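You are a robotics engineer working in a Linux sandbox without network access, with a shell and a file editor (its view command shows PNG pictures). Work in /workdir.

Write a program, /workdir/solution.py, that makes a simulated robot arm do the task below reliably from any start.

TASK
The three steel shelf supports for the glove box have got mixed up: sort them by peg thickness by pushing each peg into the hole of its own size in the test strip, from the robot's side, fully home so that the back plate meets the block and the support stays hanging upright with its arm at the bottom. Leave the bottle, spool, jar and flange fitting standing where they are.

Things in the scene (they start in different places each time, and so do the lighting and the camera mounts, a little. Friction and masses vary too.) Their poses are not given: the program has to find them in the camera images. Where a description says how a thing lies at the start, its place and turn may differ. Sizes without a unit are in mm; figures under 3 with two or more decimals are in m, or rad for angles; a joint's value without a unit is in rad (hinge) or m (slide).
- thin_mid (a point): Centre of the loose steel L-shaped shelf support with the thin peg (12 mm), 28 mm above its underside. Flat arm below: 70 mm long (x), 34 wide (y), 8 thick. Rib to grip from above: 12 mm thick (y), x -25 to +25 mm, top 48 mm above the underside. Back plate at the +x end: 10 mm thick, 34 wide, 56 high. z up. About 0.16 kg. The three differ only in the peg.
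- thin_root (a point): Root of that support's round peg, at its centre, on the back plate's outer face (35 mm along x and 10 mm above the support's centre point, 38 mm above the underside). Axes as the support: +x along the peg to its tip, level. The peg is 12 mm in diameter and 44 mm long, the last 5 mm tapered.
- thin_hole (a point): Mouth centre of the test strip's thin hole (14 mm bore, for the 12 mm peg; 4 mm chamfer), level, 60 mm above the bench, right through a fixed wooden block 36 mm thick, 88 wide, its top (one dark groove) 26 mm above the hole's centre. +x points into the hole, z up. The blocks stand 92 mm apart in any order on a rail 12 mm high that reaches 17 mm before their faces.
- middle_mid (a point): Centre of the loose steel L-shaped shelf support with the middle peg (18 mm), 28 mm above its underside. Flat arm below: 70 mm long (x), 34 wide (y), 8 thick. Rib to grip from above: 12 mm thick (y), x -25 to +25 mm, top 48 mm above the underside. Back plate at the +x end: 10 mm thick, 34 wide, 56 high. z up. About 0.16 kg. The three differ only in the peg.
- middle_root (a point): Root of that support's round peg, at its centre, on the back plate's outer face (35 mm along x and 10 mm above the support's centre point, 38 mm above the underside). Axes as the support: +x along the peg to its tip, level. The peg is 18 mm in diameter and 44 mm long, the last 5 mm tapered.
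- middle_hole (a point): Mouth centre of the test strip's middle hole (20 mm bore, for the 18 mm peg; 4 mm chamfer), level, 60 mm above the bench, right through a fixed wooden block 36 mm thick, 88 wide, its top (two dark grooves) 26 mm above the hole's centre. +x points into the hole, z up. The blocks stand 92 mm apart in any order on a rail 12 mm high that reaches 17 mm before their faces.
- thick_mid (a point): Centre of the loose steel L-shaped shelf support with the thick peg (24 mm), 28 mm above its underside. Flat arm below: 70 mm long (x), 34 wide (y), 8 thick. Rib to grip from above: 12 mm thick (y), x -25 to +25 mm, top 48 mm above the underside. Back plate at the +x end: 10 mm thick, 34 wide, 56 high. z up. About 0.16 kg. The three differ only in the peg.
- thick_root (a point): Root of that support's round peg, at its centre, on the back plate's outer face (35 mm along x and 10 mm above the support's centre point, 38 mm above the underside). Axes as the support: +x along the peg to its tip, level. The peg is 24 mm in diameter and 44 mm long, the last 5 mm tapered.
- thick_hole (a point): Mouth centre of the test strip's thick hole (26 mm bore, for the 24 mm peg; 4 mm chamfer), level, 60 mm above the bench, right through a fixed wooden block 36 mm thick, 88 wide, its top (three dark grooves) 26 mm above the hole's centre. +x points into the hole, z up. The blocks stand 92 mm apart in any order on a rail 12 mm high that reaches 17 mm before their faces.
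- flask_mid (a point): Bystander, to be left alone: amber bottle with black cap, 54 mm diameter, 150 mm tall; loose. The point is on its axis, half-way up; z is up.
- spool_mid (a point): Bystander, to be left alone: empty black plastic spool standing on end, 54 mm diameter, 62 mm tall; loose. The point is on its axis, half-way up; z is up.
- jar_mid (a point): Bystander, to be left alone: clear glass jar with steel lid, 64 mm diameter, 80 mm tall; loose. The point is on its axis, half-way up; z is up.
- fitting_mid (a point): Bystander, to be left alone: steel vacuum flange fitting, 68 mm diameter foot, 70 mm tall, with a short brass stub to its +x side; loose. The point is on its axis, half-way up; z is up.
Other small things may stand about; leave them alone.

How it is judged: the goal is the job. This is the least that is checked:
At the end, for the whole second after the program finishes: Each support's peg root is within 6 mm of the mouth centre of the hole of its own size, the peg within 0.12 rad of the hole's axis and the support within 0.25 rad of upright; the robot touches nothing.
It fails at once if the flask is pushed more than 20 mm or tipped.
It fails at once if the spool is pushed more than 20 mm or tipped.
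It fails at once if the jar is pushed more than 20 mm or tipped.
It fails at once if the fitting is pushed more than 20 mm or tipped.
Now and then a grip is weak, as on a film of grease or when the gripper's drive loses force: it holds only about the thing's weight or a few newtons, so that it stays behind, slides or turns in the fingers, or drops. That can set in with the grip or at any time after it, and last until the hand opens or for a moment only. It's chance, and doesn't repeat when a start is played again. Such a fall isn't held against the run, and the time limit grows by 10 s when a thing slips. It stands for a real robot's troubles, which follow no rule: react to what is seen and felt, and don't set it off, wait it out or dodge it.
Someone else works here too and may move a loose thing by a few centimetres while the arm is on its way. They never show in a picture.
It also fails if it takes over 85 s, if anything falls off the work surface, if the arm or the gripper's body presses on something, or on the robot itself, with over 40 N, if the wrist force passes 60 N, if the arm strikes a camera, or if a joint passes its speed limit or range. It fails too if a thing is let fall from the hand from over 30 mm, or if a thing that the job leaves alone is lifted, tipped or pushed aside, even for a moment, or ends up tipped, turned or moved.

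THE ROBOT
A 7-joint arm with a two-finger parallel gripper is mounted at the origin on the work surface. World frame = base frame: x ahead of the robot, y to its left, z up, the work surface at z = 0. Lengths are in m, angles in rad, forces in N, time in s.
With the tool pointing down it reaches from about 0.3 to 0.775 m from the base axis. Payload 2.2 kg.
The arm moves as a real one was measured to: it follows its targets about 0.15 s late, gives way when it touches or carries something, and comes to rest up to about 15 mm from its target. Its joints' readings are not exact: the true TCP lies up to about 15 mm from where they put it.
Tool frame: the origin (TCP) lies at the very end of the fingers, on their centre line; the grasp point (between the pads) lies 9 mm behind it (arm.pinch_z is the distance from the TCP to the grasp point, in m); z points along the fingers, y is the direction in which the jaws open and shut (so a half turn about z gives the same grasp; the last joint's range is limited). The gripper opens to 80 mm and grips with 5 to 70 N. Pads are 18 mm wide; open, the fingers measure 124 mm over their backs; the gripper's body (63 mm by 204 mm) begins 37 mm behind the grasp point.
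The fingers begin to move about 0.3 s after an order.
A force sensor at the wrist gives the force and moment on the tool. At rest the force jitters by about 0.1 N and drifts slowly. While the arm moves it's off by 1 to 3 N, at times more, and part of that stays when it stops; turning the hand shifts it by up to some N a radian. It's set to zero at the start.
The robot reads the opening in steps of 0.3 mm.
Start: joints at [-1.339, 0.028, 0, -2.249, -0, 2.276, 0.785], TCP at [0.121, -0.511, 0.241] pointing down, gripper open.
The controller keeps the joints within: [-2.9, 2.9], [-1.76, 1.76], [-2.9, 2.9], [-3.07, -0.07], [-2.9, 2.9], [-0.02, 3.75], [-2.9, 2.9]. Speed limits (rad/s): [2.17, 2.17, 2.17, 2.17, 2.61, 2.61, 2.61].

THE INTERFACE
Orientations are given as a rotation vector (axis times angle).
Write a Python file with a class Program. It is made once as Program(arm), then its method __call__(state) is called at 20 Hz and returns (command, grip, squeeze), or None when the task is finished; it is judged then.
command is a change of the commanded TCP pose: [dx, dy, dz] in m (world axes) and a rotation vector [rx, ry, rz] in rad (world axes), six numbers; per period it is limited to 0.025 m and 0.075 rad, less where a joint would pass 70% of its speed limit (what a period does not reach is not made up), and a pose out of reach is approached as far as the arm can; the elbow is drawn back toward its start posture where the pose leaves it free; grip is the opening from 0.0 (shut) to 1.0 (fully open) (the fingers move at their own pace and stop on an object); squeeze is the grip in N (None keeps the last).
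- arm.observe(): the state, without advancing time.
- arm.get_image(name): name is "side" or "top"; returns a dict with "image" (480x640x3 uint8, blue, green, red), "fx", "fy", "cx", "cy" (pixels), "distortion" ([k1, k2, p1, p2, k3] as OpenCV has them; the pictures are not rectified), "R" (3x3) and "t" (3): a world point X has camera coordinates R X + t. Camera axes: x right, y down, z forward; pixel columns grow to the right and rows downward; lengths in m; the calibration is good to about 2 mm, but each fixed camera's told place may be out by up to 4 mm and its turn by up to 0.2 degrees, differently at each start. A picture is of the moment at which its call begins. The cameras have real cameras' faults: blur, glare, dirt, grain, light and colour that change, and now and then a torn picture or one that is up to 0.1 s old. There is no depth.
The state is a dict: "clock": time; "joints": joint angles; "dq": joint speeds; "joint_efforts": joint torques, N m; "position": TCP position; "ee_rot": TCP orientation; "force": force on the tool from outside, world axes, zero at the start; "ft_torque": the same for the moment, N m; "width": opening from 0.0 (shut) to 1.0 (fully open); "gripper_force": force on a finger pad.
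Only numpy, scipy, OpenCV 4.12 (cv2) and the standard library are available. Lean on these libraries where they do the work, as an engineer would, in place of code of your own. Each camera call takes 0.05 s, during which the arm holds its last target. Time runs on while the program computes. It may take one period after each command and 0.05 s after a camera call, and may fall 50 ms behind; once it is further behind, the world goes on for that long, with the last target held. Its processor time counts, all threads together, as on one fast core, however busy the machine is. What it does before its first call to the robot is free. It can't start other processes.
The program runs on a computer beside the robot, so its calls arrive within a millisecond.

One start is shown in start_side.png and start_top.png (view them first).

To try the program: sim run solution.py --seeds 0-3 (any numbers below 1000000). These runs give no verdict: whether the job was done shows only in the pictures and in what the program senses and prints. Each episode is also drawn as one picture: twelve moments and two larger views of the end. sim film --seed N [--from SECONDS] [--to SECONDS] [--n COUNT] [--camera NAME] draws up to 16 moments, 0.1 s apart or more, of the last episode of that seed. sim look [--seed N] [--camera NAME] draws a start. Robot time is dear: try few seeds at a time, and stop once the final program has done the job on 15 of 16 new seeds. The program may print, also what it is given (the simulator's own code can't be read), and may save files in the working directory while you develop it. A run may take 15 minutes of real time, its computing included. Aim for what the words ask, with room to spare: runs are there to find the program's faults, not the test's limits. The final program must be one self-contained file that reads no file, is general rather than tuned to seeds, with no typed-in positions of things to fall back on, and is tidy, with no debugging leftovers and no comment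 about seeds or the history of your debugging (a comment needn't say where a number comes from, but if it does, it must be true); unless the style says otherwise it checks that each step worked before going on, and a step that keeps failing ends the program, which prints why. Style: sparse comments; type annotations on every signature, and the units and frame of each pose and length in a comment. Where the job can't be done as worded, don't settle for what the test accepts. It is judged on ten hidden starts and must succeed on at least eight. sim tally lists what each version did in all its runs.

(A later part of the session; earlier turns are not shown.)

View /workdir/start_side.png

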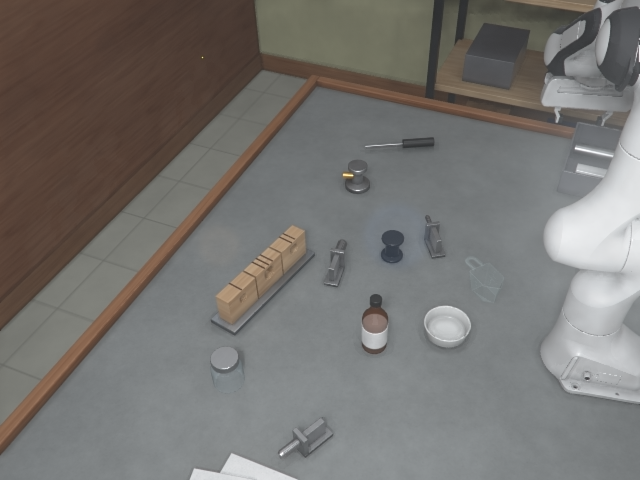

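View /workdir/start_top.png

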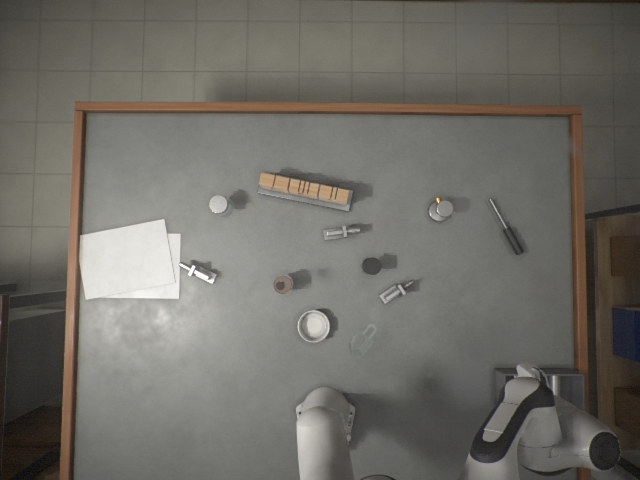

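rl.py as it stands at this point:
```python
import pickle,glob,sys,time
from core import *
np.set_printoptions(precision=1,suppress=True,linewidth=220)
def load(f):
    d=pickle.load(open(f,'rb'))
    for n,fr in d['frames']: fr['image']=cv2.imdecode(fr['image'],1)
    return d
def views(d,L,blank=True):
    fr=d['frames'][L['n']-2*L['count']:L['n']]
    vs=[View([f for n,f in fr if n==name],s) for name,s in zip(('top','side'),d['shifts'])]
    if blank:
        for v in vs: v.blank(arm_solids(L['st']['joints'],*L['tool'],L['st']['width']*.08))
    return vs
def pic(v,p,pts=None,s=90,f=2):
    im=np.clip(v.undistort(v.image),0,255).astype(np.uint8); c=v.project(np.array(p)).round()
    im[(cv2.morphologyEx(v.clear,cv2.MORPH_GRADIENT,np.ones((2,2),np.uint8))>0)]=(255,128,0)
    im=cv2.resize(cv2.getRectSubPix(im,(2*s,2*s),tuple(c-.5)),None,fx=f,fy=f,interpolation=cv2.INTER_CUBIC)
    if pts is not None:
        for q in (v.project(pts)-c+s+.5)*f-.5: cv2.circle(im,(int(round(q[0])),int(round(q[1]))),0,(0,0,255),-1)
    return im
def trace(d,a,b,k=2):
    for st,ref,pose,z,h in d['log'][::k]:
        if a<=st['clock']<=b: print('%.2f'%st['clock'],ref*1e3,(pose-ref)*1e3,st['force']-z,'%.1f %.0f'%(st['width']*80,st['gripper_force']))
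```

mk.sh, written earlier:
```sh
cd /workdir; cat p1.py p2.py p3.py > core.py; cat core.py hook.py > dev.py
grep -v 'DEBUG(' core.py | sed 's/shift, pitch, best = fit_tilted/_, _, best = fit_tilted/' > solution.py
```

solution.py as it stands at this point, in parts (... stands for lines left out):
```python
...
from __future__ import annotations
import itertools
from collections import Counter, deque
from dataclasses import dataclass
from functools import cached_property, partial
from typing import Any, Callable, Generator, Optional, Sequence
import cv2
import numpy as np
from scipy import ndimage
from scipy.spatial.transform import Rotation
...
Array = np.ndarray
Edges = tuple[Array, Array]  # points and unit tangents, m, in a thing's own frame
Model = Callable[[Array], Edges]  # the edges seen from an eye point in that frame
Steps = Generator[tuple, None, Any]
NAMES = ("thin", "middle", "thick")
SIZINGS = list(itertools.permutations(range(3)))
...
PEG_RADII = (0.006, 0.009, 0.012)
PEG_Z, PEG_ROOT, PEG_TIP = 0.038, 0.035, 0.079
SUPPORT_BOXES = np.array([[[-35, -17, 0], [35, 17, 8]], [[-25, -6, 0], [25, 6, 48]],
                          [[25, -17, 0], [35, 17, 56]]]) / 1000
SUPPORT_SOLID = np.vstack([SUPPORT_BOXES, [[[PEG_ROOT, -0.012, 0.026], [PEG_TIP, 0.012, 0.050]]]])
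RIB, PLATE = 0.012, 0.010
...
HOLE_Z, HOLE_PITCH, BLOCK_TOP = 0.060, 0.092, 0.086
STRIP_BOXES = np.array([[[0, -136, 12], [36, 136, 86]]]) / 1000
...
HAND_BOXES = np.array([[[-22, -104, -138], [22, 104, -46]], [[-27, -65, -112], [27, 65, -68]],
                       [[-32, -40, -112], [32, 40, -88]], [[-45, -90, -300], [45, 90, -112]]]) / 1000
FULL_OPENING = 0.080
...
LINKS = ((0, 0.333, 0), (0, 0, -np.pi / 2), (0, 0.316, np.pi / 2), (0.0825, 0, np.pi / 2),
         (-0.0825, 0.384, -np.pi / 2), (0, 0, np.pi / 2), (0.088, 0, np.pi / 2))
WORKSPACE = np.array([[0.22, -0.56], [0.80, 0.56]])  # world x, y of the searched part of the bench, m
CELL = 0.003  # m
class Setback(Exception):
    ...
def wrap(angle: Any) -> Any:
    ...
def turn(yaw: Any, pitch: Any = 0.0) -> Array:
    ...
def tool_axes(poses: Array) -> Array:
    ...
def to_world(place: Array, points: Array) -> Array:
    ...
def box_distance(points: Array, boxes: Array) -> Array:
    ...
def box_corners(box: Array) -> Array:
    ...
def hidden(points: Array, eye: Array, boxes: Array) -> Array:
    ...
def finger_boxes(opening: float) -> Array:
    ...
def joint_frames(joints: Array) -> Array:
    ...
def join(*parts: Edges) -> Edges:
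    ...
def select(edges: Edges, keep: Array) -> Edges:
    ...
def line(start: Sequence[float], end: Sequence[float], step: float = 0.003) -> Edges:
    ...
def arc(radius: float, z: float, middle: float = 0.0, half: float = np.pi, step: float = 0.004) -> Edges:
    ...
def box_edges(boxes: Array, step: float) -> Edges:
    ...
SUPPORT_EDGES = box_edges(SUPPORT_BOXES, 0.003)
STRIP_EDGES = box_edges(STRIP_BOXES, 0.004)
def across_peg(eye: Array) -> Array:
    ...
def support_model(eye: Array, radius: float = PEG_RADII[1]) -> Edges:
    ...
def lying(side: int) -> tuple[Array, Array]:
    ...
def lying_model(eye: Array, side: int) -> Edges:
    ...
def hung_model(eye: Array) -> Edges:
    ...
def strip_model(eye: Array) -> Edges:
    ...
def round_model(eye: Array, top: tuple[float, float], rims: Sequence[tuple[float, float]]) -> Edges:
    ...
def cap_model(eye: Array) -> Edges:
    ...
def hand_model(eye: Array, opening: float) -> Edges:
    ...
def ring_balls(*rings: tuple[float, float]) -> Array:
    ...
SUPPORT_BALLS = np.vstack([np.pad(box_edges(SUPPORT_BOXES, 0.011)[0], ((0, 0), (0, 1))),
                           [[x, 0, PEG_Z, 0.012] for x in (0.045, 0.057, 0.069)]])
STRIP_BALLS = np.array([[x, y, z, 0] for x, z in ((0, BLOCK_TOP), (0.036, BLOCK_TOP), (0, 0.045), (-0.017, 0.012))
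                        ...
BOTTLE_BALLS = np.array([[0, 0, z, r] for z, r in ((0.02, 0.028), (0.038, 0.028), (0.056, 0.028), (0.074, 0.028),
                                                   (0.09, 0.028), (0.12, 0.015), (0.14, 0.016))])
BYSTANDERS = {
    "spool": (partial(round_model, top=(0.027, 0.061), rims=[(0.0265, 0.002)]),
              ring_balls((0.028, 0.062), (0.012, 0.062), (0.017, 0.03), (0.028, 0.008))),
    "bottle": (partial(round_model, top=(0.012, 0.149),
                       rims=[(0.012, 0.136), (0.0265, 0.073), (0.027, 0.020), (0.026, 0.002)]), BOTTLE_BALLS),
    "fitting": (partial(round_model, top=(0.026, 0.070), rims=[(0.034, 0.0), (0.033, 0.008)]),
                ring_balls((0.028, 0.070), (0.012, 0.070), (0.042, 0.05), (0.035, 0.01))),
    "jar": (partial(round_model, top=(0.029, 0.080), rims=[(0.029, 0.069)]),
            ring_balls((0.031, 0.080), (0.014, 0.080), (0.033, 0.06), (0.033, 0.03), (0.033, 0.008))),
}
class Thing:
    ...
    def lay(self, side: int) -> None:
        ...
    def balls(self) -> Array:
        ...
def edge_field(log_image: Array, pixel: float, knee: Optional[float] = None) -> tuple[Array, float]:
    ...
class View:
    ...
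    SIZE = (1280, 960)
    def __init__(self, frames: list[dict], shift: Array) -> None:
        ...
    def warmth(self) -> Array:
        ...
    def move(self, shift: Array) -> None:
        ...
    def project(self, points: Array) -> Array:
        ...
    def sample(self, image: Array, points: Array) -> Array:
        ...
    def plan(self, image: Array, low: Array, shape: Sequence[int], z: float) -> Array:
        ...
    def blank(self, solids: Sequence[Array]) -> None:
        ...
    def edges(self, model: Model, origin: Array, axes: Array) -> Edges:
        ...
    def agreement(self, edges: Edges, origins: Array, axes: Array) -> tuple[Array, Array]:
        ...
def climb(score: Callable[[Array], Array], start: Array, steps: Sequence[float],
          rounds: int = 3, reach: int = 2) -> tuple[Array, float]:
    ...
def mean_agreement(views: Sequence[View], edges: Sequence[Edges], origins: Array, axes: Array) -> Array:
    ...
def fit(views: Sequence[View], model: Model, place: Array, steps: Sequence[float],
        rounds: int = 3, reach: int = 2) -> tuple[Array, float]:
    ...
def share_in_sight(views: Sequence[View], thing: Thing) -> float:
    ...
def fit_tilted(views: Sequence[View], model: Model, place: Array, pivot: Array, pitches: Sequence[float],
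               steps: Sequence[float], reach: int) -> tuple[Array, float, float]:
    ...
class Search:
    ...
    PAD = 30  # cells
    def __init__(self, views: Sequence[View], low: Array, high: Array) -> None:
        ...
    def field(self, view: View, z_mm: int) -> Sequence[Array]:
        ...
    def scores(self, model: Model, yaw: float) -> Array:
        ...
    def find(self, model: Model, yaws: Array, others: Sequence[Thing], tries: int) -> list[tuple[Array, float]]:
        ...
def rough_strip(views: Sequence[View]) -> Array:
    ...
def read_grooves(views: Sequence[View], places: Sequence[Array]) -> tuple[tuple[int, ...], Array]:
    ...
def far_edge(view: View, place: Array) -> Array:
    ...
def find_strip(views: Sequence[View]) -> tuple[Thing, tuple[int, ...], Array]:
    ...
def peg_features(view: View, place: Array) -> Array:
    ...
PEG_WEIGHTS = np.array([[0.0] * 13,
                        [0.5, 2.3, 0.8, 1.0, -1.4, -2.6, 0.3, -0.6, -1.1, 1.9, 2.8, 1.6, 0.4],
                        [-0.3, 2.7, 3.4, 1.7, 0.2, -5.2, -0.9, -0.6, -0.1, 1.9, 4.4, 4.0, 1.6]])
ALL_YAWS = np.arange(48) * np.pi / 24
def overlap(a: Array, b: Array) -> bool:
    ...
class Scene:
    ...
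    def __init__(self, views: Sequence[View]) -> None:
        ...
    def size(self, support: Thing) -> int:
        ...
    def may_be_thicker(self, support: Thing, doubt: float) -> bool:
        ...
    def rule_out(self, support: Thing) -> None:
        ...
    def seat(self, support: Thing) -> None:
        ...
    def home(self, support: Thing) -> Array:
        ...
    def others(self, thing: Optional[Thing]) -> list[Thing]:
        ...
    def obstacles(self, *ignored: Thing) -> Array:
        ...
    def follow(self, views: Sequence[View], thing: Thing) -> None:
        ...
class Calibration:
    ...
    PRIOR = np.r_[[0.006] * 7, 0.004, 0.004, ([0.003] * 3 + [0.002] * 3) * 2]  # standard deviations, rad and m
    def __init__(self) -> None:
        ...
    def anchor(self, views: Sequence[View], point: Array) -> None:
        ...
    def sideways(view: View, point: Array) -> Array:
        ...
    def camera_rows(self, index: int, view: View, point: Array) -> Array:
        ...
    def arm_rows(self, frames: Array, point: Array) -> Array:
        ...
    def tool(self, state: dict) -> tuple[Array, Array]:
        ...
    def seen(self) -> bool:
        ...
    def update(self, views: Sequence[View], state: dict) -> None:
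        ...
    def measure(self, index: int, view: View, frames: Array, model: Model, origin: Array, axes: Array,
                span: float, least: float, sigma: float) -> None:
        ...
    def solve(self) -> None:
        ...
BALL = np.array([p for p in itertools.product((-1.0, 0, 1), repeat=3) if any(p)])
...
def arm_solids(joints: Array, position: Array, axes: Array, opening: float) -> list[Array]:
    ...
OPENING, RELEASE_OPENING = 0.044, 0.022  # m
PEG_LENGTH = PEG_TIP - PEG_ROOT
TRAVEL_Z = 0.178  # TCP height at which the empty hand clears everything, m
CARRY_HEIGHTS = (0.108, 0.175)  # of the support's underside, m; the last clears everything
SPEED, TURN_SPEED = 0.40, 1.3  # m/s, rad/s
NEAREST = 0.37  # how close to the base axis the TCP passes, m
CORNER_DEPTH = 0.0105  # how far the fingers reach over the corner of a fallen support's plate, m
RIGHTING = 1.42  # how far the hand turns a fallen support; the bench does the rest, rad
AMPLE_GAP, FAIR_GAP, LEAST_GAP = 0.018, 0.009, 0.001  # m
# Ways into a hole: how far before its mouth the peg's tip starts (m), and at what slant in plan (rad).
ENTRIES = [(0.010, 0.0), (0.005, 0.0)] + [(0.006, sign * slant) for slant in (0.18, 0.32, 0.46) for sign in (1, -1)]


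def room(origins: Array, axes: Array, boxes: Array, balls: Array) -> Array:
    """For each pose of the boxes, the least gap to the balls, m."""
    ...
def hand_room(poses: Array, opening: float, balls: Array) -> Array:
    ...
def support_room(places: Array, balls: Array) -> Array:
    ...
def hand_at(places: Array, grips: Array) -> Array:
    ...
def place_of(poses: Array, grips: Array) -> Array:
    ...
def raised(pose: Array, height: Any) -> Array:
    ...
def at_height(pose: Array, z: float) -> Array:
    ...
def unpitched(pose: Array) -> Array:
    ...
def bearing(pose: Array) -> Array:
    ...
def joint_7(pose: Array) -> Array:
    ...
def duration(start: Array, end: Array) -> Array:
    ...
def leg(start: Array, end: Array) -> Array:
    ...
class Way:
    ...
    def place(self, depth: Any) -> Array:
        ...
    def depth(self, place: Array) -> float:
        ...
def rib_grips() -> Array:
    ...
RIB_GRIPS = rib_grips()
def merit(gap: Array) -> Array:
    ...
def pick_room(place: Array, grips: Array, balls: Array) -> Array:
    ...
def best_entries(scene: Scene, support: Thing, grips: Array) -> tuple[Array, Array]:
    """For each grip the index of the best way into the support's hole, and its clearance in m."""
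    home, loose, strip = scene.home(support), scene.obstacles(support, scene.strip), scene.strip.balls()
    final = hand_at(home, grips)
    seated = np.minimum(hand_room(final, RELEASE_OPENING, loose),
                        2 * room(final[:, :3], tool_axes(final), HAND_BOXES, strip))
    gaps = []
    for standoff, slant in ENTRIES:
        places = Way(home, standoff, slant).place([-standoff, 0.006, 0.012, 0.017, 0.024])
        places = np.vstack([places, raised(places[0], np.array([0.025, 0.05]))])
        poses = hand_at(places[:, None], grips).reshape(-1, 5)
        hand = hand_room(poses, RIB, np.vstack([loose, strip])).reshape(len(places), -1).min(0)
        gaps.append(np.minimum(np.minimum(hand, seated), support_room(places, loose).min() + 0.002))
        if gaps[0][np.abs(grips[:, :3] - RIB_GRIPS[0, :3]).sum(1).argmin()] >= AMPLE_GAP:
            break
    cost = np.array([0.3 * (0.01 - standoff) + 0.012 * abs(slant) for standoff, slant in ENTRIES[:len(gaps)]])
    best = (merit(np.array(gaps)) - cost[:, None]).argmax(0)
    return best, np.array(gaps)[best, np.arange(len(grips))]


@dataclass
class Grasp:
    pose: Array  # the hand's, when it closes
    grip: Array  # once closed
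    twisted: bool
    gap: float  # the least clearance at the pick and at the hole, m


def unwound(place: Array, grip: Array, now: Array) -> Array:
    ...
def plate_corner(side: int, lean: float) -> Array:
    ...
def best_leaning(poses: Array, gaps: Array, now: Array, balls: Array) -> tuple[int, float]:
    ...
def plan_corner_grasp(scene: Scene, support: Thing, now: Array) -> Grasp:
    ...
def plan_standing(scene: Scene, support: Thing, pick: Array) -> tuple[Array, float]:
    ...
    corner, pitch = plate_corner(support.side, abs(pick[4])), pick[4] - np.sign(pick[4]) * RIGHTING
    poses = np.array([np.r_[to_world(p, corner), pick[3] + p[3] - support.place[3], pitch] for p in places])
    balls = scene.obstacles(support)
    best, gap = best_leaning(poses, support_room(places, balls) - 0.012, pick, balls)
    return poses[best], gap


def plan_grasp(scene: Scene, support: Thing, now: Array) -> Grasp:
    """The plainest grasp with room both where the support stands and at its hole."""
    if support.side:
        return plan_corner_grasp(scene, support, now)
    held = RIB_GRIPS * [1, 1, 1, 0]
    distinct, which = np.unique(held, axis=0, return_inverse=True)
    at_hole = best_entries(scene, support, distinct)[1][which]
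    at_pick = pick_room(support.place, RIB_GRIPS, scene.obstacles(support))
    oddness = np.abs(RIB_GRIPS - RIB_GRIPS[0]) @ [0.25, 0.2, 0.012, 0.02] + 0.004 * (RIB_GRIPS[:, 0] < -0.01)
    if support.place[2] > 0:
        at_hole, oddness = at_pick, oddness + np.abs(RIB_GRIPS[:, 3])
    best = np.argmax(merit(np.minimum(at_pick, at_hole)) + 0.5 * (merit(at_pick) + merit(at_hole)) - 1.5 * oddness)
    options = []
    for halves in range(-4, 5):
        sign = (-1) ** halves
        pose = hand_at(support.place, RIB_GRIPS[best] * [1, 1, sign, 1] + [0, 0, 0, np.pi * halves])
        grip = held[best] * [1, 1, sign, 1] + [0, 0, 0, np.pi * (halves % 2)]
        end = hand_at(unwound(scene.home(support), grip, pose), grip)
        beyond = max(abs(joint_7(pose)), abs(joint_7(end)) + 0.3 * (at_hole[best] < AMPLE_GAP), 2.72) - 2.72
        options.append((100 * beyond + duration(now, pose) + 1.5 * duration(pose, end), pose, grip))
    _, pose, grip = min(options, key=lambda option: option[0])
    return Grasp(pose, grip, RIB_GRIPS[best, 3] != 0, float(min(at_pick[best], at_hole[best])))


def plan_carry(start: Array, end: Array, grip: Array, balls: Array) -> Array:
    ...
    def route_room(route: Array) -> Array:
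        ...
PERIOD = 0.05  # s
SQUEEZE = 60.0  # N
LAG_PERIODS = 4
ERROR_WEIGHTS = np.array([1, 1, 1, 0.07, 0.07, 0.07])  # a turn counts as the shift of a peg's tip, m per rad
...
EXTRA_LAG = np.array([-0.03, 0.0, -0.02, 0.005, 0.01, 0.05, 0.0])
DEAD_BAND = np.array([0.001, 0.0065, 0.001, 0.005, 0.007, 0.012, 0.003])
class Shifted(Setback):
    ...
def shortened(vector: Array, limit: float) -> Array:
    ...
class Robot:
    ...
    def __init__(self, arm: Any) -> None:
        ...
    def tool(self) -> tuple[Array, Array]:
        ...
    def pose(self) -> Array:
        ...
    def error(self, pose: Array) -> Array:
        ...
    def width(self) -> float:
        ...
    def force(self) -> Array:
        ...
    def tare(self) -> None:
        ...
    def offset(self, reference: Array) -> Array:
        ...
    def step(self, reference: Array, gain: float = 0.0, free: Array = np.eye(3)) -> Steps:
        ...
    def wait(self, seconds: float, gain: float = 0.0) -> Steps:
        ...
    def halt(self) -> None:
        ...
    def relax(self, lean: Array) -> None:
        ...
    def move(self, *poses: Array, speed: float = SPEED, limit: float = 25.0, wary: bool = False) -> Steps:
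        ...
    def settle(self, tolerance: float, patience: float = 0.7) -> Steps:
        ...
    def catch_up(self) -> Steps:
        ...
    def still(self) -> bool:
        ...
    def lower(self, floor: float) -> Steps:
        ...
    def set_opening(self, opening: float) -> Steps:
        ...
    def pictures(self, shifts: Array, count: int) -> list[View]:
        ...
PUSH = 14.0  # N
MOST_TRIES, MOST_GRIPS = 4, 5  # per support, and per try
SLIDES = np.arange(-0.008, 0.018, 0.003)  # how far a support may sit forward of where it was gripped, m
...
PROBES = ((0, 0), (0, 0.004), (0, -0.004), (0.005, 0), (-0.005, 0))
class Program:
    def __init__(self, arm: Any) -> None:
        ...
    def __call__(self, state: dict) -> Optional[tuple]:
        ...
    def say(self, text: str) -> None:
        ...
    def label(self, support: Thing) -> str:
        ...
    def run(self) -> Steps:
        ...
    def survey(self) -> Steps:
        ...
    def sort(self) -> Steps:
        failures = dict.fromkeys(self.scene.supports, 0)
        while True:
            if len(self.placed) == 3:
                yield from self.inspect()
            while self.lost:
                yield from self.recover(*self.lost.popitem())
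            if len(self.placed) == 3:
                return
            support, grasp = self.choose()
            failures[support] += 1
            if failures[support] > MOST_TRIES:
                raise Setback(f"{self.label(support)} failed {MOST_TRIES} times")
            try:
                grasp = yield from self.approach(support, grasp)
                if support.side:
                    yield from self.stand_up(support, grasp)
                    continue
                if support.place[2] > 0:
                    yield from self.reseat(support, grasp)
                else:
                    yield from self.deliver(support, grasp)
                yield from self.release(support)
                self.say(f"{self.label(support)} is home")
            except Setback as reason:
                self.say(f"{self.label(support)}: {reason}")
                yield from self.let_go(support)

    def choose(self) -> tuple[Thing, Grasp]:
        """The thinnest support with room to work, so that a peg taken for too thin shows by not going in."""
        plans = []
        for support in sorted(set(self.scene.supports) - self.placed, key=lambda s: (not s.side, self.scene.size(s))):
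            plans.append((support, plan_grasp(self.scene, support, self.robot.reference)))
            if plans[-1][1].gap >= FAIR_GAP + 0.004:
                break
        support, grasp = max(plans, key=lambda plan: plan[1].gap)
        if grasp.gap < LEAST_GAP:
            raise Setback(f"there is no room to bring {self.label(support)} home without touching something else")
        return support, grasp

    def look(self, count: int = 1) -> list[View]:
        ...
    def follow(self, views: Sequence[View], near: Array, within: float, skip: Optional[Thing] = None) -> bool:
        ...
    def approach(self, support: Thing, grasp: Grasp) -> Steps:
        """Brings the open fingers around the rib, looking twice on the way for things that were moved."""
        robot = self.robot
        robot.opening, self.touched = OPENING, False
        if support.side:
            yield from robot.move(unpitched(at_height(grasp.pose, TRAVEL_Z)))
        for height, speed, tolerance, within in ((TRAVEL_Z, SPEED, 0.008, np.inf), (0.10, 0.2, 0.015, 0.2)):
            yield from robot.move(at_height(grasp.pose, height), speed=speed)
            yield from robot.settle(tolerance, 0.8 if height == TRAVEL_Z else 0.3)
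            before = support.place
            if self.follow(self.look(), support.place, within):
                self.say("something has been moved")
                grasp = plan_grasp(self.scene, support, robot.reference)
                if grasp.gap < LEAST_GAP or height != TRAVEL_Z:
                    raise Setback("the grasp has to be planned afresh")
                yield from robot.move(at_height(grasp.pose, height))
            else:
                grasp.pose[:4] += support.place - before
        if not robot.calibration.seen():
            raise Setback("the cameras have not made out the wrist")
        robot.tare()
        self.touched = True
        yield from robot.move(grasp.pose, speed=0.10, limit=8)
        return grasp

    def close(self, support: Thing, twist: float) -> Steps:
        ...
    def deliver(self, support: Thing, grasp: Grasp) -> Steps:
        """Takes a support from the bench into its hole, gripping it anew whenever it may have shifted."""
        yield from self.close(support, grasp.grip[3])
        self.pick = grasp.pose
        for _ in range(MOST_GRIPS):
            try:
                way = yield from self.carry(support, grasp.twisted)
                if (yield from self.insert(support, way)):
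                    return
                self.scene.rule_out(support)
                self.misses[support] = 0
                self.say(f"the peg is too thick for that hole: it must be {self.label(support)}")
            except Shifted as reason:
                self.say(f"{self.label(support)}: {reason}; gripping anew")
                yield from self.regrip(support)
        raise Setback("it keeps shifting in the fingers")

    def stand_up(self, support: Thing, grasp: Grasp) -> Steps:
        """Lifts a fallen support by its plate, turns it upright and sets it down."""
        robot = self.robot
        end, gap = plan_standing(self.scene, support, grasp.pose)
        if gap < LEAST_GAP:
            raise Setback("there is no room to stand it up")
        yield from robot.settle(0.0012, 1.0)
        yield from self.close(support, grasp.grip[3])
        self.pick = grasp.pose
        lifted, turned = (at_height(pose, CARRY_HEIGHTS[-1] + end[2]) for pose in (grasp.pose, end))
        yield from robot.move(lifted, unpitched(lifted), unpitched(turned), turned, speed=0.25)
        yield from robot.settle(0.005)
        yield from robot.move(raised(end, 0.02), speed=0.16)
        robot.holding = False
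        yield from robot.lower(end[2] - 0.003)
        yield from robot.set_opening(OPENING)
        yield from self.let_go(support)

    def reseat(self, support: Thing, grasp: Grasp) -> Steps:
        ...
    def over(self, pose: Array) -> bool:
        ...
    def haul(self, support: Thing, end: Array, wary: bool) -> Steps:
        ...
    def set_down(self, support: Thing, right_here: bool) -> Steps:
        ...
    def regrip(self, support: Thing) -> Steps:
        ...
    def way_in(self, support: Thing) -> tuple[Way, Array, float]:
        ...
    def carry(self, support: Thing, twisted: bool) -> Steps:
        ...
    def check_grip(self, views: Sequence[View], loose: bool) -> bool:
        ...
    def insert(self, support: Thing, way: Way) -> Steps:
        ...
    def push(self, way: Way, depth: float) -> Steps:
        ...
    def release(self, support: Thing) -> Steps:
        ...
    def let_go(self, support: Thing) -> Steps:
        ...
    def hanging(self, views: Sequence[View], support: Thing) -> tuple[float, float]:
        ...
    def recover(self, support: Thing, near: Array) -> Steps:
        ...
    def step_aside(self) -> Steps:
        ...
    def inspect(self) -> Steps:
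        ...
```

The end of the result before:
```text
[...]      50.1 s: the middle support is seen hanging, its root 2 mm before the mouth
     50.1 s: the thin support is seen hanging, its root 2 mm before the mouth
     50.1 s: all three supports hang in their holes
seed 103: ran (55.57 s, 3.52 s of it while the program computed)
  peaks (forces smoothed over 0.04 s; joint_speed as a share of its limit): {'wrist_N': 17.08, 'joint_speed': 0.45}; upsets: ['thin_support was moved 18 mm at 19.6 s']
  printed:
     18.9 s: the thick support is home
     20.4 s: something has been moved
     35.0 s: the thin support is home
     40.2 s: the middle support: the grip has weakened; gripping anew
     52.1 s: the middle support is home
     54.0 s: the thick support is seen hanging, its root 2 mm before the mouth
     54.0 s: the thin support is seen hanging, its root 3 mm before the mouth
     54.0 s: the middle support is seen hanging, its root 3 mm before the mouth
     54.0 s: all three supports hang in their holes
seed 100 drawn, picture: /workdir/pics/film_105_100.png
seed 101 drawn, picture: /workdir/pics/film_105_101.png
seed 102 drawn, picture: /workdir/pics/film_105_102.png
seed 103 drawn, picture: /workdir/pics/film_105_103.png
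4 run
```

```bash
cd /workdir && sim look --seed 100 --camera top; python3 -c "
import cv2,glob,os
f=max(glob.glob('pics/*'),key=os.path.getmtime);print(f,cv2.imread(f).shape,cv2.imread('pics/film_105_100.png').shape)"; sim run solution.py --seeds 104-109
```

```text
picture: /workdir/pics/look_2.png
pics/look_2.png (480, 640, 3) (1125, 1200, 3)
seed 104: ran (50.17 s, 3.37 s of it while the program computed)
  peaks (forces smoothed over 0.04 s; joint_speed as a share of its limit): {'wrist_N': 16.63, 'joint_speed': 0.61}
  printed:
     18.9 s: the thin support is home
     33.6 s: the middle support is home
     47.0 s: the thick support is home
     48.6 s: the middle support is seen hanging, its root 3 mm before the mouth
     48.6 s: the thick support is seen hanging, its root 3 mm before the mouth
     48.6 s: the thin support is seen hanging, its root 3 mm before the mouth
     48.6 s: all three supports hang in their holes
seed 105: ran (34.38 s, 2.48 s of it while the program computed)
  peaks (forces smoothed over 0.04 s; joint_speed as a share of its limit): {'wrist_N': 15.82, 'joint_speed': 0.61}; upsets: ['thin_support was moved 29 mm at 3.7 s']
  printed:
      4.8 s: something has been moved
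     17.4 s: the thin support is home
     33.1 s: the thick support is home
     33.1 s: giving up: there is no room to bring the middle support home without touching something else
seed 106: ran (52.11 s, 2.86 s of it while the program computed)
  peaks (forces smoothed over 0.04 s; joint_speed as a share of its limit): {'wrist_N': 16.82, 'joint_speed': 0.59}
  printed:
     18.3 s: the thin support is home
     33.7 s: the middle support is home
     48.7 s: the thick support is home
     50.5 s: the middle support is seen hanging, its root 2 mm before the mouth
     50.5 s: the thick support is seen hanging, its root 3 mm before the mouth
     50.5 s: the thin support is seen hanging, its root 3 mm before the mouth
     50.5 s: all three supports hang in their holes
seed 107: ran (64.21 s, 3.61 s of it while the program computed)
  peaks (forces smoothed over 0.04 s; joint_speed as a share of its limit): {'wrist_N': 16.73, 'joint_speed': 0.61}
  printed:
     15.9 s: the middle support: the peg missed the hole; gripping anew
     22.3 s: the peg is too thick for that hole: it must be the thick support
     29.7 s: the thick support is home
     45.3 s: the middle support is home
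     60.9 s: the thin support is home
     62.7 s: the thick support is seen hanging, its root 2 mm before the mouth
     62.7 s: the thin support is seen hanging, its root 4 mm before the mouth
     62.7 s: the middle support is seen hanging, its root 3 mm before the mouth
     62.7 s: all three supports hang in their holes
seed 108: ran (57.93 s, 2.83 s of it while the program computed)
  peaks (forces smoothed over 0.04 s; joint_speed as a share of its limit): {'wrist_N': 17.54, 'joint_speed': 0.71}; upsets: ['thin_support was moved 27 mm at 3.2 s']
  printed:
      4.5 s: something has been moved
      6.1 s: the thin support: the cameras have not made out the wrist
     22.7 s: the thin support is home
     38.9 s: the middle support is home
     54.3 s: the thick support is home
     56.4 s: the thin support is seen hanging, its root 1 mm before the mouth
     56.4 s: the middle support is seen hanging, its root 3 mm before the mouth
     56.4 s: the thick support is seen hanging, its root 2 mm before the mouth
     56.4 s: all three supports hang in their holes
seed 109: ran (50.08 s, 2.73 s of it while the program computed)
  peaks (forces smoothed over 0.04 s; joint_speed as a share of its limit): {'wrist_N': 17.43, 'joint_speed': 0.69}
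  printed:
     17.3 s: the thin support is home
     32.8 s: the middle support is home
     46.5 s: the thick support is home
     48.5 s: the middle support is seen hanging, its root 2 mm before the mouth
     48.5 s: the thin support is seen hanging, its root 4 mm before the mouth
     48.5 s: the thick support is seen hanging, its root 2 mm before the mouth
     48.5 s: all three supports hang in their holes
seed 104 drawn, picture: /workdir/pics/film_111_104.png
seed 105 drawn, picture: /workdir/pics/film_111_105.png
seed 106 drawn, picture: /workdir/pics/film_111_106.png
seed 107 drawn, picture: /workdir/pics/film_111_107.png
seed 108 drawn, picture: /workdir/pics/film_111_108.png
seed 109 drawn, picture: /workdir/pics/film_111_109.png
6 run
```

View /workdir/pics/film_111_105.png

View /workdir/pics/film_111_107.png

```bash
cd /workdir && cat cap.py t12.py
```

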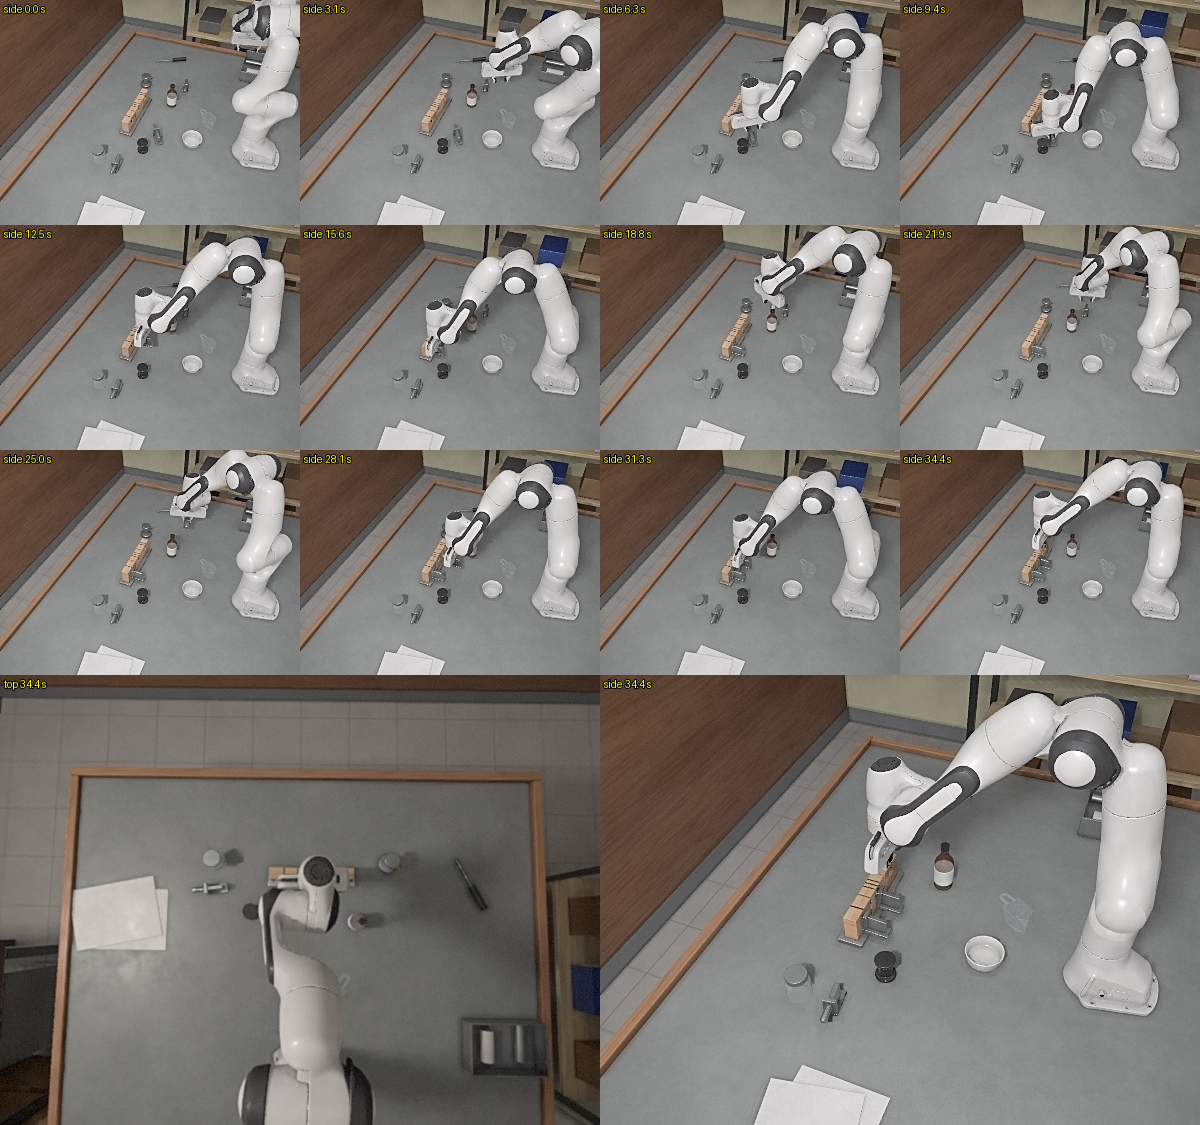

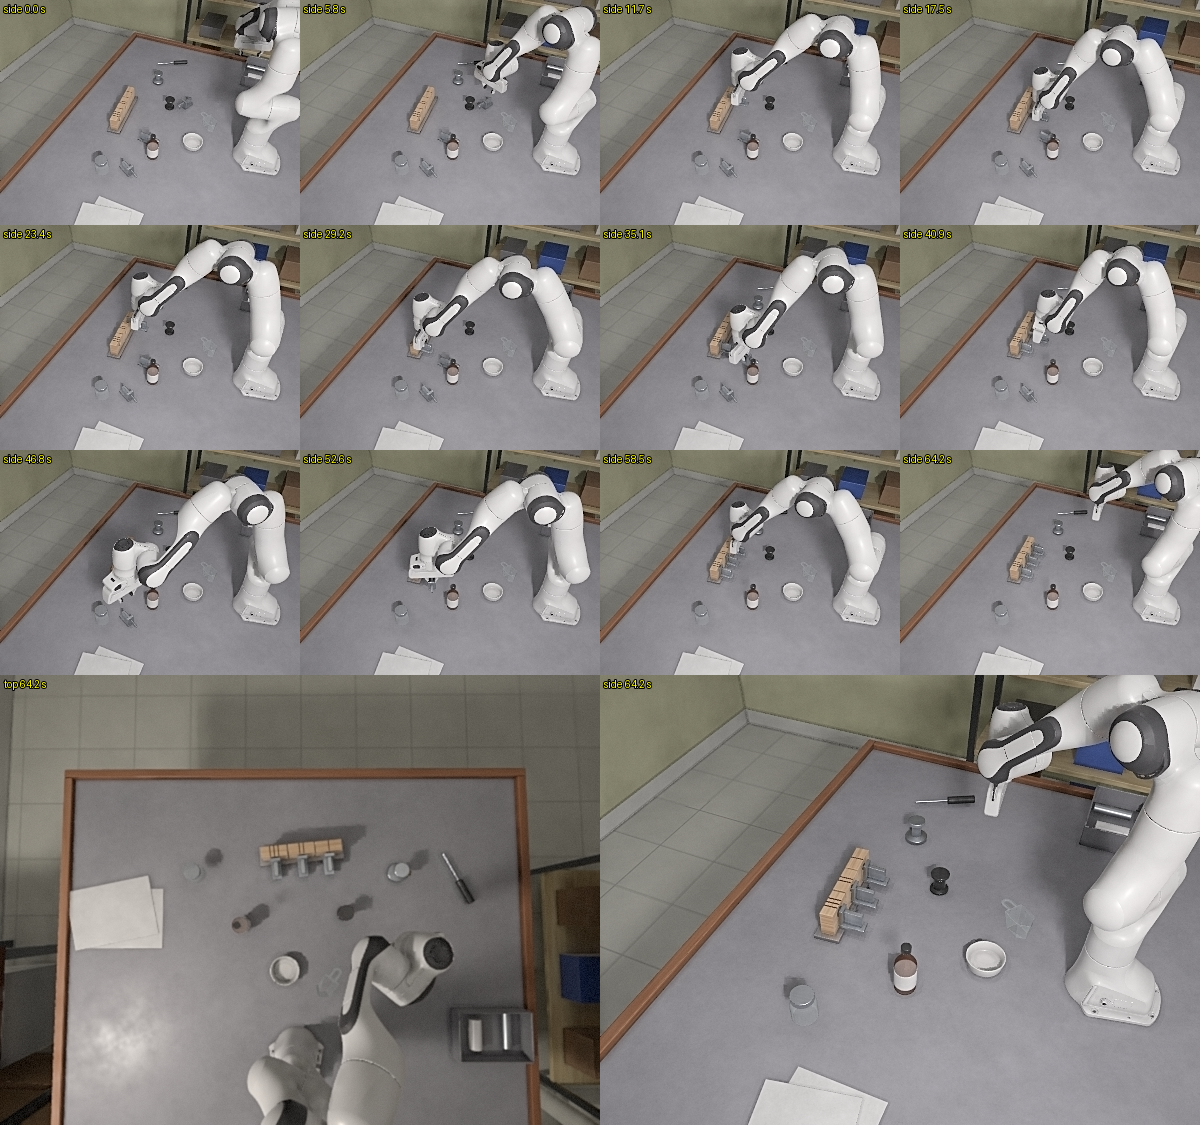

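```text
import pickle, time, os, numpy as np
class Program:
    def __init__(s, arm):
        s.arm=arm
    def __call__(s, st):
        d={'side':[], 'top':[], 'st':st}
        for i in range(5):
            for n in ('side','top'):
                d[n].append(s.arm.get_image(n))
        print(st, s.arm.pinch_z, [a for a in dir(s.arm) if not a.startswith('_')])
        for n in ('side','top'):
            print({k:v for k,v in d[n][0].items() if k!='image'})
        pickle.dump(d,open('/workdir/data/cap_%d.pkl'%time.time_ns(),'wb'))
        return None
from common import *
import core,sys; sys.modules['p1']=core
from core import *
import time
np.set_printoptions(precision=2,suppress=True,linewidth=200)
SC=pickle.load(open('data/scenes.pkl','rb'));print(len(RIB_GRIPS),RIB_GRIPS[0])
for i,sc in enumerate(SC):
    for b in sc.bystanders: b.shape=BYSTANDERS[b.name][1]
    left=sorted(sc.supports,key=sc.size);txt=[];t=time.process_time()
    near=[round(1e3*float(support_room(s.place[None],sc.obstacles(s))[0])) for s in left]
    while left:
        G=[plan_grasp(sc,s,np.array([.5,0,.2,0,0])) for s in left]
        k=next((k for k,g in enumerate(G) if g.gap>.008),int(np.argmax([g.gap for g in G])))
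        s=left.pop(k);g=G[k]
        txt.append('%d gap %2.0f x%3.0f z%2.0f p%5.2f d%5.2f q7 %4.1f %4.1f'%(sc.size(s),g.gap*1e3,g.grip[0]*1e3,g.grip[1]*1e3,g.grip[2],wrap(2*(g.pose[3]-s.place[3]))/2,joint_7(g.pose),joint_7(hand_at(unwound(sc.home(s),g.grip,g.pose),g.grip)))+' e%d'%best_entries(sc,s,g.grip[None])[0][0]); s.place=sc.home(s)
    print('%2d'%i,' | '.join(txt),near,'%.2f'%(time.process_time()-t))
```

```bash
cd /workdir && mkdir -p data2 && sed 's#/workdir/data/#/workdir/data2/#; /print/d; /for n in (.side.,.top.):$/{x;s/^/x/;/xx/{x;d};x}' cap.py > cap2.py && cat cap2.py && sim run cap2.py --seeds 105 | head -2; cat > s7.py <<'E'
from rl import *
import core,sys; sys.modules['p1']=core
d=pickle.load(open(glob.glob('data2/cap*')[0],'rb'))
sc=Scene([View(d[n][:3],np.zeros(3)) for n in('top','side')])
pickle.dump(sc,open('data2/sc105.pkl','wb'))
SC=pickle.load(open('data/scenes.pkl','rb'))+[sc]
for i,sc in enumerate(SC):
    for b in sc.bystanders: b.shape=BYSTANDERS[b.name][1]
    for s in sc.supports:
        held=np.unique(RIB_GRIPS*[1,1,1,0],axis=0)
        keep=sc.supports; 
        old=[o.place for o in keep]
        for o in keep:
            if o is not s: o.place=sc.home(o)
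        e,g=best_entries(sc,s,held); gp=plan_grasp(sc,s,np.array([.5,0,.2,0,0]))
        if gp.gap<.009:
            h=sc.home(s); print(i,sc.size(s),'hole gap %.0f'%(g.max()*1e3),held[g.argmax()]*1e3,ENTRIES[e[g.argmax()]],'grasp %.0f'%(gp.gap*1e3),[(b.name,((b.place[:3]-h[:3])@turn(h[3]))[:2]*1e3-[35,0]) for b in sc.bystanders if np.linalg.norm(b.place[:2]-h[:2])<.17])
        for o,p in zip(keep,old): o.place=p
E
python3 s7.py
```

```text
import pickle, time, os, numpy as np
class Program:
    def __init__(s, arm):
        s.arm=arm
    def __call__(s, st):
        d={'side':[], 'top':[], 'st':st}
        for i in range(5):
            for n in ('side','top'):
                d[n].append(s.arm.get_image(n))
        pickle.dump(d,open('/workdir/data2/cap_%d.pkl'%time.time_ns(),'wb'))
        return None
seed 105: ran (1.8 s)
  peaks (forces smoothed over 0.04 s; joint_speed as a share of its limit): {'wrist_N': 0.04, 'joint_speed': 0.0}
12 0 hole gap 4 [  0.  34. 260.   0.] (0.006, -0.18) grasp 4 [('bottle', array([-130.4,  -37.4])), ('jar', array([ 14.2, 148.6]))]
20 2 hole gap 30 [ -14.   34. -130.    0.] (0.01, 0.0) grasp 8 [('spool', array([-179.5,    9.8]))]
20 0 hole gap 30 [  -7.   34. -130.   -0.] (0.01, 0.0) grasp 4 []
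25 2 hole gap -10 [  0.  34. 260.   0.] (0.006, 0.32) grasp -10 [('bottle', array([-114.1,   17.9]))]
25 0 hole gap 7 [  0.  34. 260.   0.] (0.006, 0.18) grasp 7 [('bottle', array([-114.1,  -74.1])), ('jar', array([ -8.5, 136. ]))]
31 1 hole gap 31 [ -14.   34. -130.    0.] (0.01, 0.0) grasp 7 []
40 1 hole gap 17 [  0.  34. 260.   0.] (0.005, 0.0) grasp 0 [('bottle', array([-137. ,  -58.1]))]
```

```bash
cd /workdir && python3 - <<'E'
def sub(f,*pairs):
    s=open(f).read()
    for a,b in pairs:
        assert s.count(a)==1,(a,s.count(a)); s=s.replace(a,b)
    open(f,'w').write(s)
sub('p2.py',
("AMPLE_GAP, FAIR_GAP, LEAST_GAP = 0.018, 0.009, 0.001","AMPLE_GAP, FAIR_GAP, SLIM_GAP, LEAST_GAP = 0.018, 0.009, 0.005, 0.001"),
('''at the hole, m
''','''at the hole, m
    stopover: Optional[Array] = None  # a place at which to change to another grip
'''),
('''def plan_grasp(scene: Scene, support: Thing, now: Array) -> Grasp:
    """The plainest grasp with room both where the support stands and at its hole."""
''','''def plan_stopover(scene: Scene, support: Thing, grips: Array) -> tuple[Array, float]:
    """A place where a support has stood, turned so that there is room for all the grips, and its clearance in m."""
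    balls = scene.obstacles(support)
    places = np.array([np.r_[spot[:3], support.place[3] + k * np.pi / 6] for spot in scene.starts for k in range(-6, 6)])
    gaps = np.minimum([pick_room(p, grips, balls).min() for p in places], support_room(places, balls) - 0.006)
    best = np.argmax(merit(gaps) - 0.002 * duration(hand_at(support.place, grips[0]), hand_at(places, grips[0])))
    return places[best], gaps[best]


def plan_grasp(scene: Scene, support: Thing, now: Array, stop_over: bool = False) -> Grasp:
    """The plainest grasp with room both where the support stands and at its hole, or else at a stopover."""
'''),
('''    if support.place[2] > 0:
        at_hole, oddness = at_pick, oddness + np.abs(RIB_GRIPS[:, 3])
''','''    goal, stopover = scene.home(support), None
    if support.place[2] > 0:
        at_hole, oddness = at_pick, oddness + np.abs(RIB_GRIPS[:, 3])
    elif stop_over:
        grips = held[[np.argmax(merit(gaps) - oddness) for gaps in (at_pick, at_hole)]]
        stopover, gap = plan_stopover(scene, support, grips)
        goal, at_hole = stopover, pick_room(stopover, held, scene.obstacles(support)).clip(max=min(gap, at_hole.max()))
'''),
("hand_at(unwound(scene.home(support), grip, pose), grip)","hand_at(unwound(goal, grip, pose), grip)"),
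("float(min(at_pick[best], at_hole[best])))","float(min(at_pick[best], at_hole[best])), stopover)"),
)
sub('p3.py',
('''                    continue
''','''                    continue
                if grasp.stopover is not None:
                    yield from self.relocate(support, grasp)
                    continue
'''),
('''        support, grasp = max(plans, key=lambda plan: plan[1].gap)
''','''        if max(grasp.gap for _, grasp in plans) < SLIM_GAP:
            plans += [(support, plan_grasp(self.scene, support, self.robot.reference, True)) for support, _ in plans]
        support, grasp = max(plans, key=lambda plan: plan[1].gap - 0.004 * (plan[1].stopover is not None))
'''),
("grasp = plan_grasp(self.scene, support, robot.reference)","grasp = plan_grasp(self.scene, support, robot.reference, grasp.stopover is not None)"),
('''    def stand_up(self''','''    def relocate(self, support: Thing, grasp: Grasp) -> Steps:
        """Stands a support where it can be gripped in the way that its hole calls for."""
        robot = self.robot
        yield from self.close(support, grasp.grip[3])
        end = hand_at(unwound(grasp.stopover, self.grip, robot.reference), self.grip)
        yield from self.haul(support, end, True)
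        yield from robot.settle(0.004)
        yield from self.set_down(support, True)
        yield from self.let_go(support)

    def stand_up(self'''),
('''        yield from self.close(support, grasp.grip[3])
        self.pick = grasp.pose
        for''','''        yield from self.close(support, grasp.grip[3])
        for'''),
('''        yield from self.close(support, grasp.grip[3])
        self.pick = grasp.pose
''','''        yield from self.close(support, grasp.grip[3])
'''),
("        self.touched = True\n","        self.touched, self.pick = True, grasp.pose\n"),
)
E
sh mk.sh; awk 'length>120{print FNR": "$0}' solution.py; cat > s8.py <<'E'
from rl import *
import core,sys; sys.modules['p1']=core
SC=pickle.load(open('data/scenes.pkl','rb'))+[pickle.load(open('data2/sc105.pkl','rb'))]
for i in (12,20,25,31,40):
    sc=SC[i]; sc.starts=[s.place for s in sc.supports]
    for b in sc.bystanders: b.shape=BYSTANDERS[b.name][1]
    for s in sc.supports:
        t=time.process_time(); a,b=(plan_grasp(sc,s,np.array([.5,0,.2,0,0]),k) for k in (False,True))
        print(i,sc.size(s),'%.0f %.0f'%(a.gap*1e3,b.gap*1e3),s.place*1e3,b.stopover*1e3,b.grip*1e3,'%.2f'%(time.process_time()-t))
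E
python3 s8.py; mv runs/*.pkl old/; sim run dev.py --seeds 105,108 | grep -v drawn
```

```text
902:     places = np.array([np.r_[spot[:3], support.place[3] + k * np.pi / 6] for spot in scene.starts for k in range(-6, 6)])
12 2 12 12 [423.5 -72.    0.  695.4] [423.5 -72.    0.  695.4] [ 7. 34.  0.  0.] 0.24
12 0 4 4 [ 455.  -375.     0.  3413.4] [ 455.  -375.     0.  3413.4] [   7.    29.     0.  3141.6] 0.24
12 1 7 7 [ 396.   360.     0.  1912.6] [ 396.   360.     0.  1912.6] [ 7. 29.  0.  0.] 0.25
20 2 8 8 [ 465.5  206.     0.  3161.6] [ 465.5  206.     0.  2638. ] [   7.    29.     0.  3141.6] 0.16
20 0 18 18 [ 559.    49.     0.  3645.2] [ 559.    49.     0.  3121.6] [   7.    34.     0.  3141.6] 0.15
20 1 5 5 [ 478.5 -385.5    0.  1812.6] [ 478.5 -385.5    0.  1812.6] [   7.    29.     0.  3141.6] 0.27
25 2 -10 -10 [452.5 -30.5   0.  583.6] [452.5 -30.5   0.  583.6] [ 7. 29.  0.  0.] 0.25
25 1 4 4 [ 402.   381.5    0.  5286. ] [ 402.   381.5    0.  5286. ] [   7.    29.     0.  3141.6] 0.26
25 0 7 7 [ 537.5 -159.     0.  5870.5] [ 537.5 -159.     0.  5870.5] [ 7. 29.  0.  0.] 0.27
31 1 25 26 [ 532.5    3.5    0.  2949.8] [ 532.5    3.5    0.  2949.8] [   7.    29.     0.  3141.6] 0.14
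31 0 25 44 [ 388.  434.    0. 4047.] [ 388.  434.    0. 4047.] [   7.    29.     0.  3141.6] 0.13
31 2 10 -5 [ 409.  -175.     0.  6071.4] [ 409.  -175.     0.  7118.6] [  -7.   29. -260.    0.] 0.25
40 1 0 18 [ 561.5  301.     0.  1711.7] [ 561.5  301.     0.  3282.5] [  -7.   34. -260.    0.] 0.25
40 0 18 18 [ 434.    93.5    0.  5316.9] [ 434.    93.5    0.  4793.3] [ 7. 34.  0.  0.] 0.14
40 2 25 30 [ 418.5 -346.5    0.  1781.7] [ 418.5 -346.5    0.  1781.7] [   7.    29.     0.  3141.6] 0.13
seed 105: ran (65.6 s, 4.65 s of it while the program computed)
  peaks (forces smoothed over 0.04 s; joint_speed as a share of its limit): {'wrist_N': 16.18, 'joint_speed': 0.7}; upsets: ['thin_support was moved 29 mm at 3.2 s']
  printed:
      0.2 s: strip [588.  -24.7   0.    3. ] holes (1, 2, 0) margin 5.4 1:[ 561.5  301.     0.  1711.7] 0:[ 434.    93.5    0.  5326.9] 2:[ 419.  -346.5    0.  1791.7]
      0.2 s: pick 0 gap 18 grip [ 7. 34.  0.  0.] twist 0.00
      4.3 s: something has been moved
      8.7 s:   gripped [ 8.  26.9 -8.6  0. ] w 11.4 F 60
      8.7 s: the thin support: the grip has weakened; gripping anew
     10.4 s:   gripped [  7.9  26.5 -11.4   0. ] w 11.4 F 60
     13.2 s:   held 0.18 level 0.21 4.0 best 0.20 [ 4.5  0.  -3. ] 0.00
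     14.8 s:   insert 0.01 0.0
     17.2 s:   reached 42.0 off [ 0.  -2.1 -1.1] give [ 0.  -0.3  2. ] F [-14.3  -0.8   5. ]
     18.7 s: the thin support is home
     18.7 s: pick 2 gap 19 grip [ 7. 29.  0.  0.] twist 0.00
     25.1 s:   gripped [ 6.5 28.5 -3.   0. ] w 11.4 F 60
     28.3 s:   held 0.22 level 0.22 -2.6 best 0.23 [ 0.   0.  -1.5] 0.10
     30.1 s:   insert 0.01 0.0
     32.7 s:   reached 48.2 off [-0.  -1.5 -0.5] give [ 0.  -1.2  2.1] F [-14.   -1.3   5.1]
     34.2 s: the thick support is home
     34.2 s: pick 1 gap 17 grip [  -7.   34. -260.    0.] twist -0.75
     40.2 s:   gripped [  -6.2   33.7 -262.8    0. ] w 11.4 F 60
     47.3 s:   sides [(0, 0.37), (1, 0.14), (-1, 0.25)]
     47.3 s:   found [ 422.1   99.4    0.  2275.3] 0.37 was 0.45; hung 22.0 0.12
     47.3 s: pick 1 gap 12 grip [ 7. 34.  0.  0.] twist 0.00
     52.6 s:   gripped [ 5.4 31.2  3.2  0. ] w 11.4 F 60
     56.5 s:   held 0.20 level 0.21 -8.6 best 0.22 [-7.5  0.   0. ] 0.10
     58.1 s:   insert 0.005 0.0
     60.4 s:   reached 45.3 off [ 0.  -2.3  0.5] give [ 0. -2.  3.] F [-14.8  -1.3   5.7]
     61.9 s: the middle support is home
     63.4 s:   the middle support score 0.36 was 0.45
     63.4 s: the middle support is seen hanging, its root 3 mm before the mouth
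     63.4 s:   the thin support score 0.38 was 0.39
     63.4 s: the thin support is seen hanging, its root 3 mm before the mouth
     63.4 s:   the thick support score 0.37 was 0.37
     63.4 s: the thick support is seen hanging, its root 3 mm before the mouth
     63.4 s: all three supports hang in their holes
    /workdir/runs/r24934247.pkl weak [] [ 1.4  7.8  2.9 -2.1  0.6  0.8 -0.1  1.   2.4] dq [33.  32.9 22.8 39.1 27.7 24.1 69.7]
seed 108: ran (71.85 s, 4.0 s of it while the program computed)
  peaks (forces smoothed over 0.04 s; joint_speed as a share of its limit): {'wrist_N': 19.01, 'joint_speed': 0.71}; upsets: ['thin_support was moved 27 mm at 3.3 s']
  printed:
      0.2 s: strip [708.1 -27.5   0.  -60.5] holes (0, 1, 2) margin 3.7 0:[ 417.   222.     0.  5558.7] 1:[ 490.    49.     0.  4138.8] 2:[ 374.  -228.5    0.   422.7]
      0.2 s: pick 0 gap 24 grip [   7.   29. -260.    0.] twist 0.00
      4.6 s: something has been moved
      6.2 s: the thin support: the cameras have not made out the wrist
      7.9 s: pick 0 gap 21 grip [   7.   29. -260.    0.] twist 0.00
     13.4 s:   gripped [   9.4   26.5 -273.2    0. ] w 11.4 F 60
     16.7 s:   held 0.24 level 0.24 2.2 best 0.20 [ 1.5  0.  -1.5] 0.00
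     18.7 s:   insert 0.01 0.0
     21.4 s:   reached 43.8 off [0.  0.5 0.3] give [-0.3 -4.5  3.5] F [-15.1  -2.5   5.7]
     22.9 s: the thin support is home
     22.9 s: pick 1 gap 22 grip [  -7.    29.   260.  3141.6] twist -0.60
     28.6 s:   gripped [  -7.7   28.2  263.1 3141.6] w 11.4 F 60
     32.8 s:   held 0.22 level 0.29 7.6 best 0.25 [ 9.   0.  -1.5] 0.00
     35.0 s:   insert 0.01 0.0
     37.5 s:   reached 44.5 off [0.2 1.7 0.1] give [-0.2 -2.8  2.7] F [-13.3  -2.6   5.3]
     39.0 s: the middle support is home
     39.0 s: pick 2 gap 19 grip [ 7. 34.  0.  0.] twist 0.00
     45.8 s:   gripped [ 7.7 32.  -3.1  0. ] w 11.8 F 50
     46.0 s: the thick support: the grip has weakened; gripping anew
     48.0 s:   gripped [ 8.5 32.4 -0.7  0. ] w 11.4 F 59
     51.0 s:   held 0.21 level 0.34 5.2 best 0.33 [ 6.  0. -3.] 0.00
     52.9 s:   insert 0.01 0.0
     54.4 s:   reached 0.8 off [ 0.2  2.7 -2.4] give [-0.  -0.1  0.5] F [-12.5   0.2   2.6]
     55.4 s: the thick support: the peg missed the hole; gripping anew
     57.8 s:   gripped [ 4.1 32.4 -3.8  0. ] w 11.4 F 59
     58.6 s:   held 0.26 level 0.26 0.4 best 0.25 [ 0.   0.  -1.5] 0.00
     59.9 s:   insert 0.01 0.0
     61.5 s:   reached 1.8 off [ 0.1  1.7 -2.1] give [-0.  -0.1  0.5] F [-13.1   0.1   2.9]
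     62.6 s:   held 0.30 level 0.30 0.4 best 0.29 [ 0.   0.  -1.5] 0.00
     63.5 s:   insert 0.01 0.0
     66.1 s:   reached 45.1 off [-0.1 -1.1 -3. ] give [-0.3 -4.9  0.3] F [-15.7  -1.4   3.6]
     67.5 s: the thick support is home
     69.6 s:   the thin support score 0.38 was 0.44
     69.6 s: the thin support is seen hanging, its root 2 mm before the mouth
     69.6 s:   the middle support score 0.40 was 0.43
     69.6 s: the middle support is seen hanging, its root 3 mm before the mouth
     69.6 s:   the thick support score 0.43 was 0.39
     69.6 s: the thick support is seen hanging, its root 2 mm before the mouth
     69.6 s: all three supports hang in their holes
    /workdir/runs/r24952474.pkl weak [45.9] [ 4.6  6.9  2.4 -1.1 -1.1  1.1 -0.1  0.8  0.6] dq [48.  41.1 53.  47.6 62.9 25.4 71.2]
2 run
```

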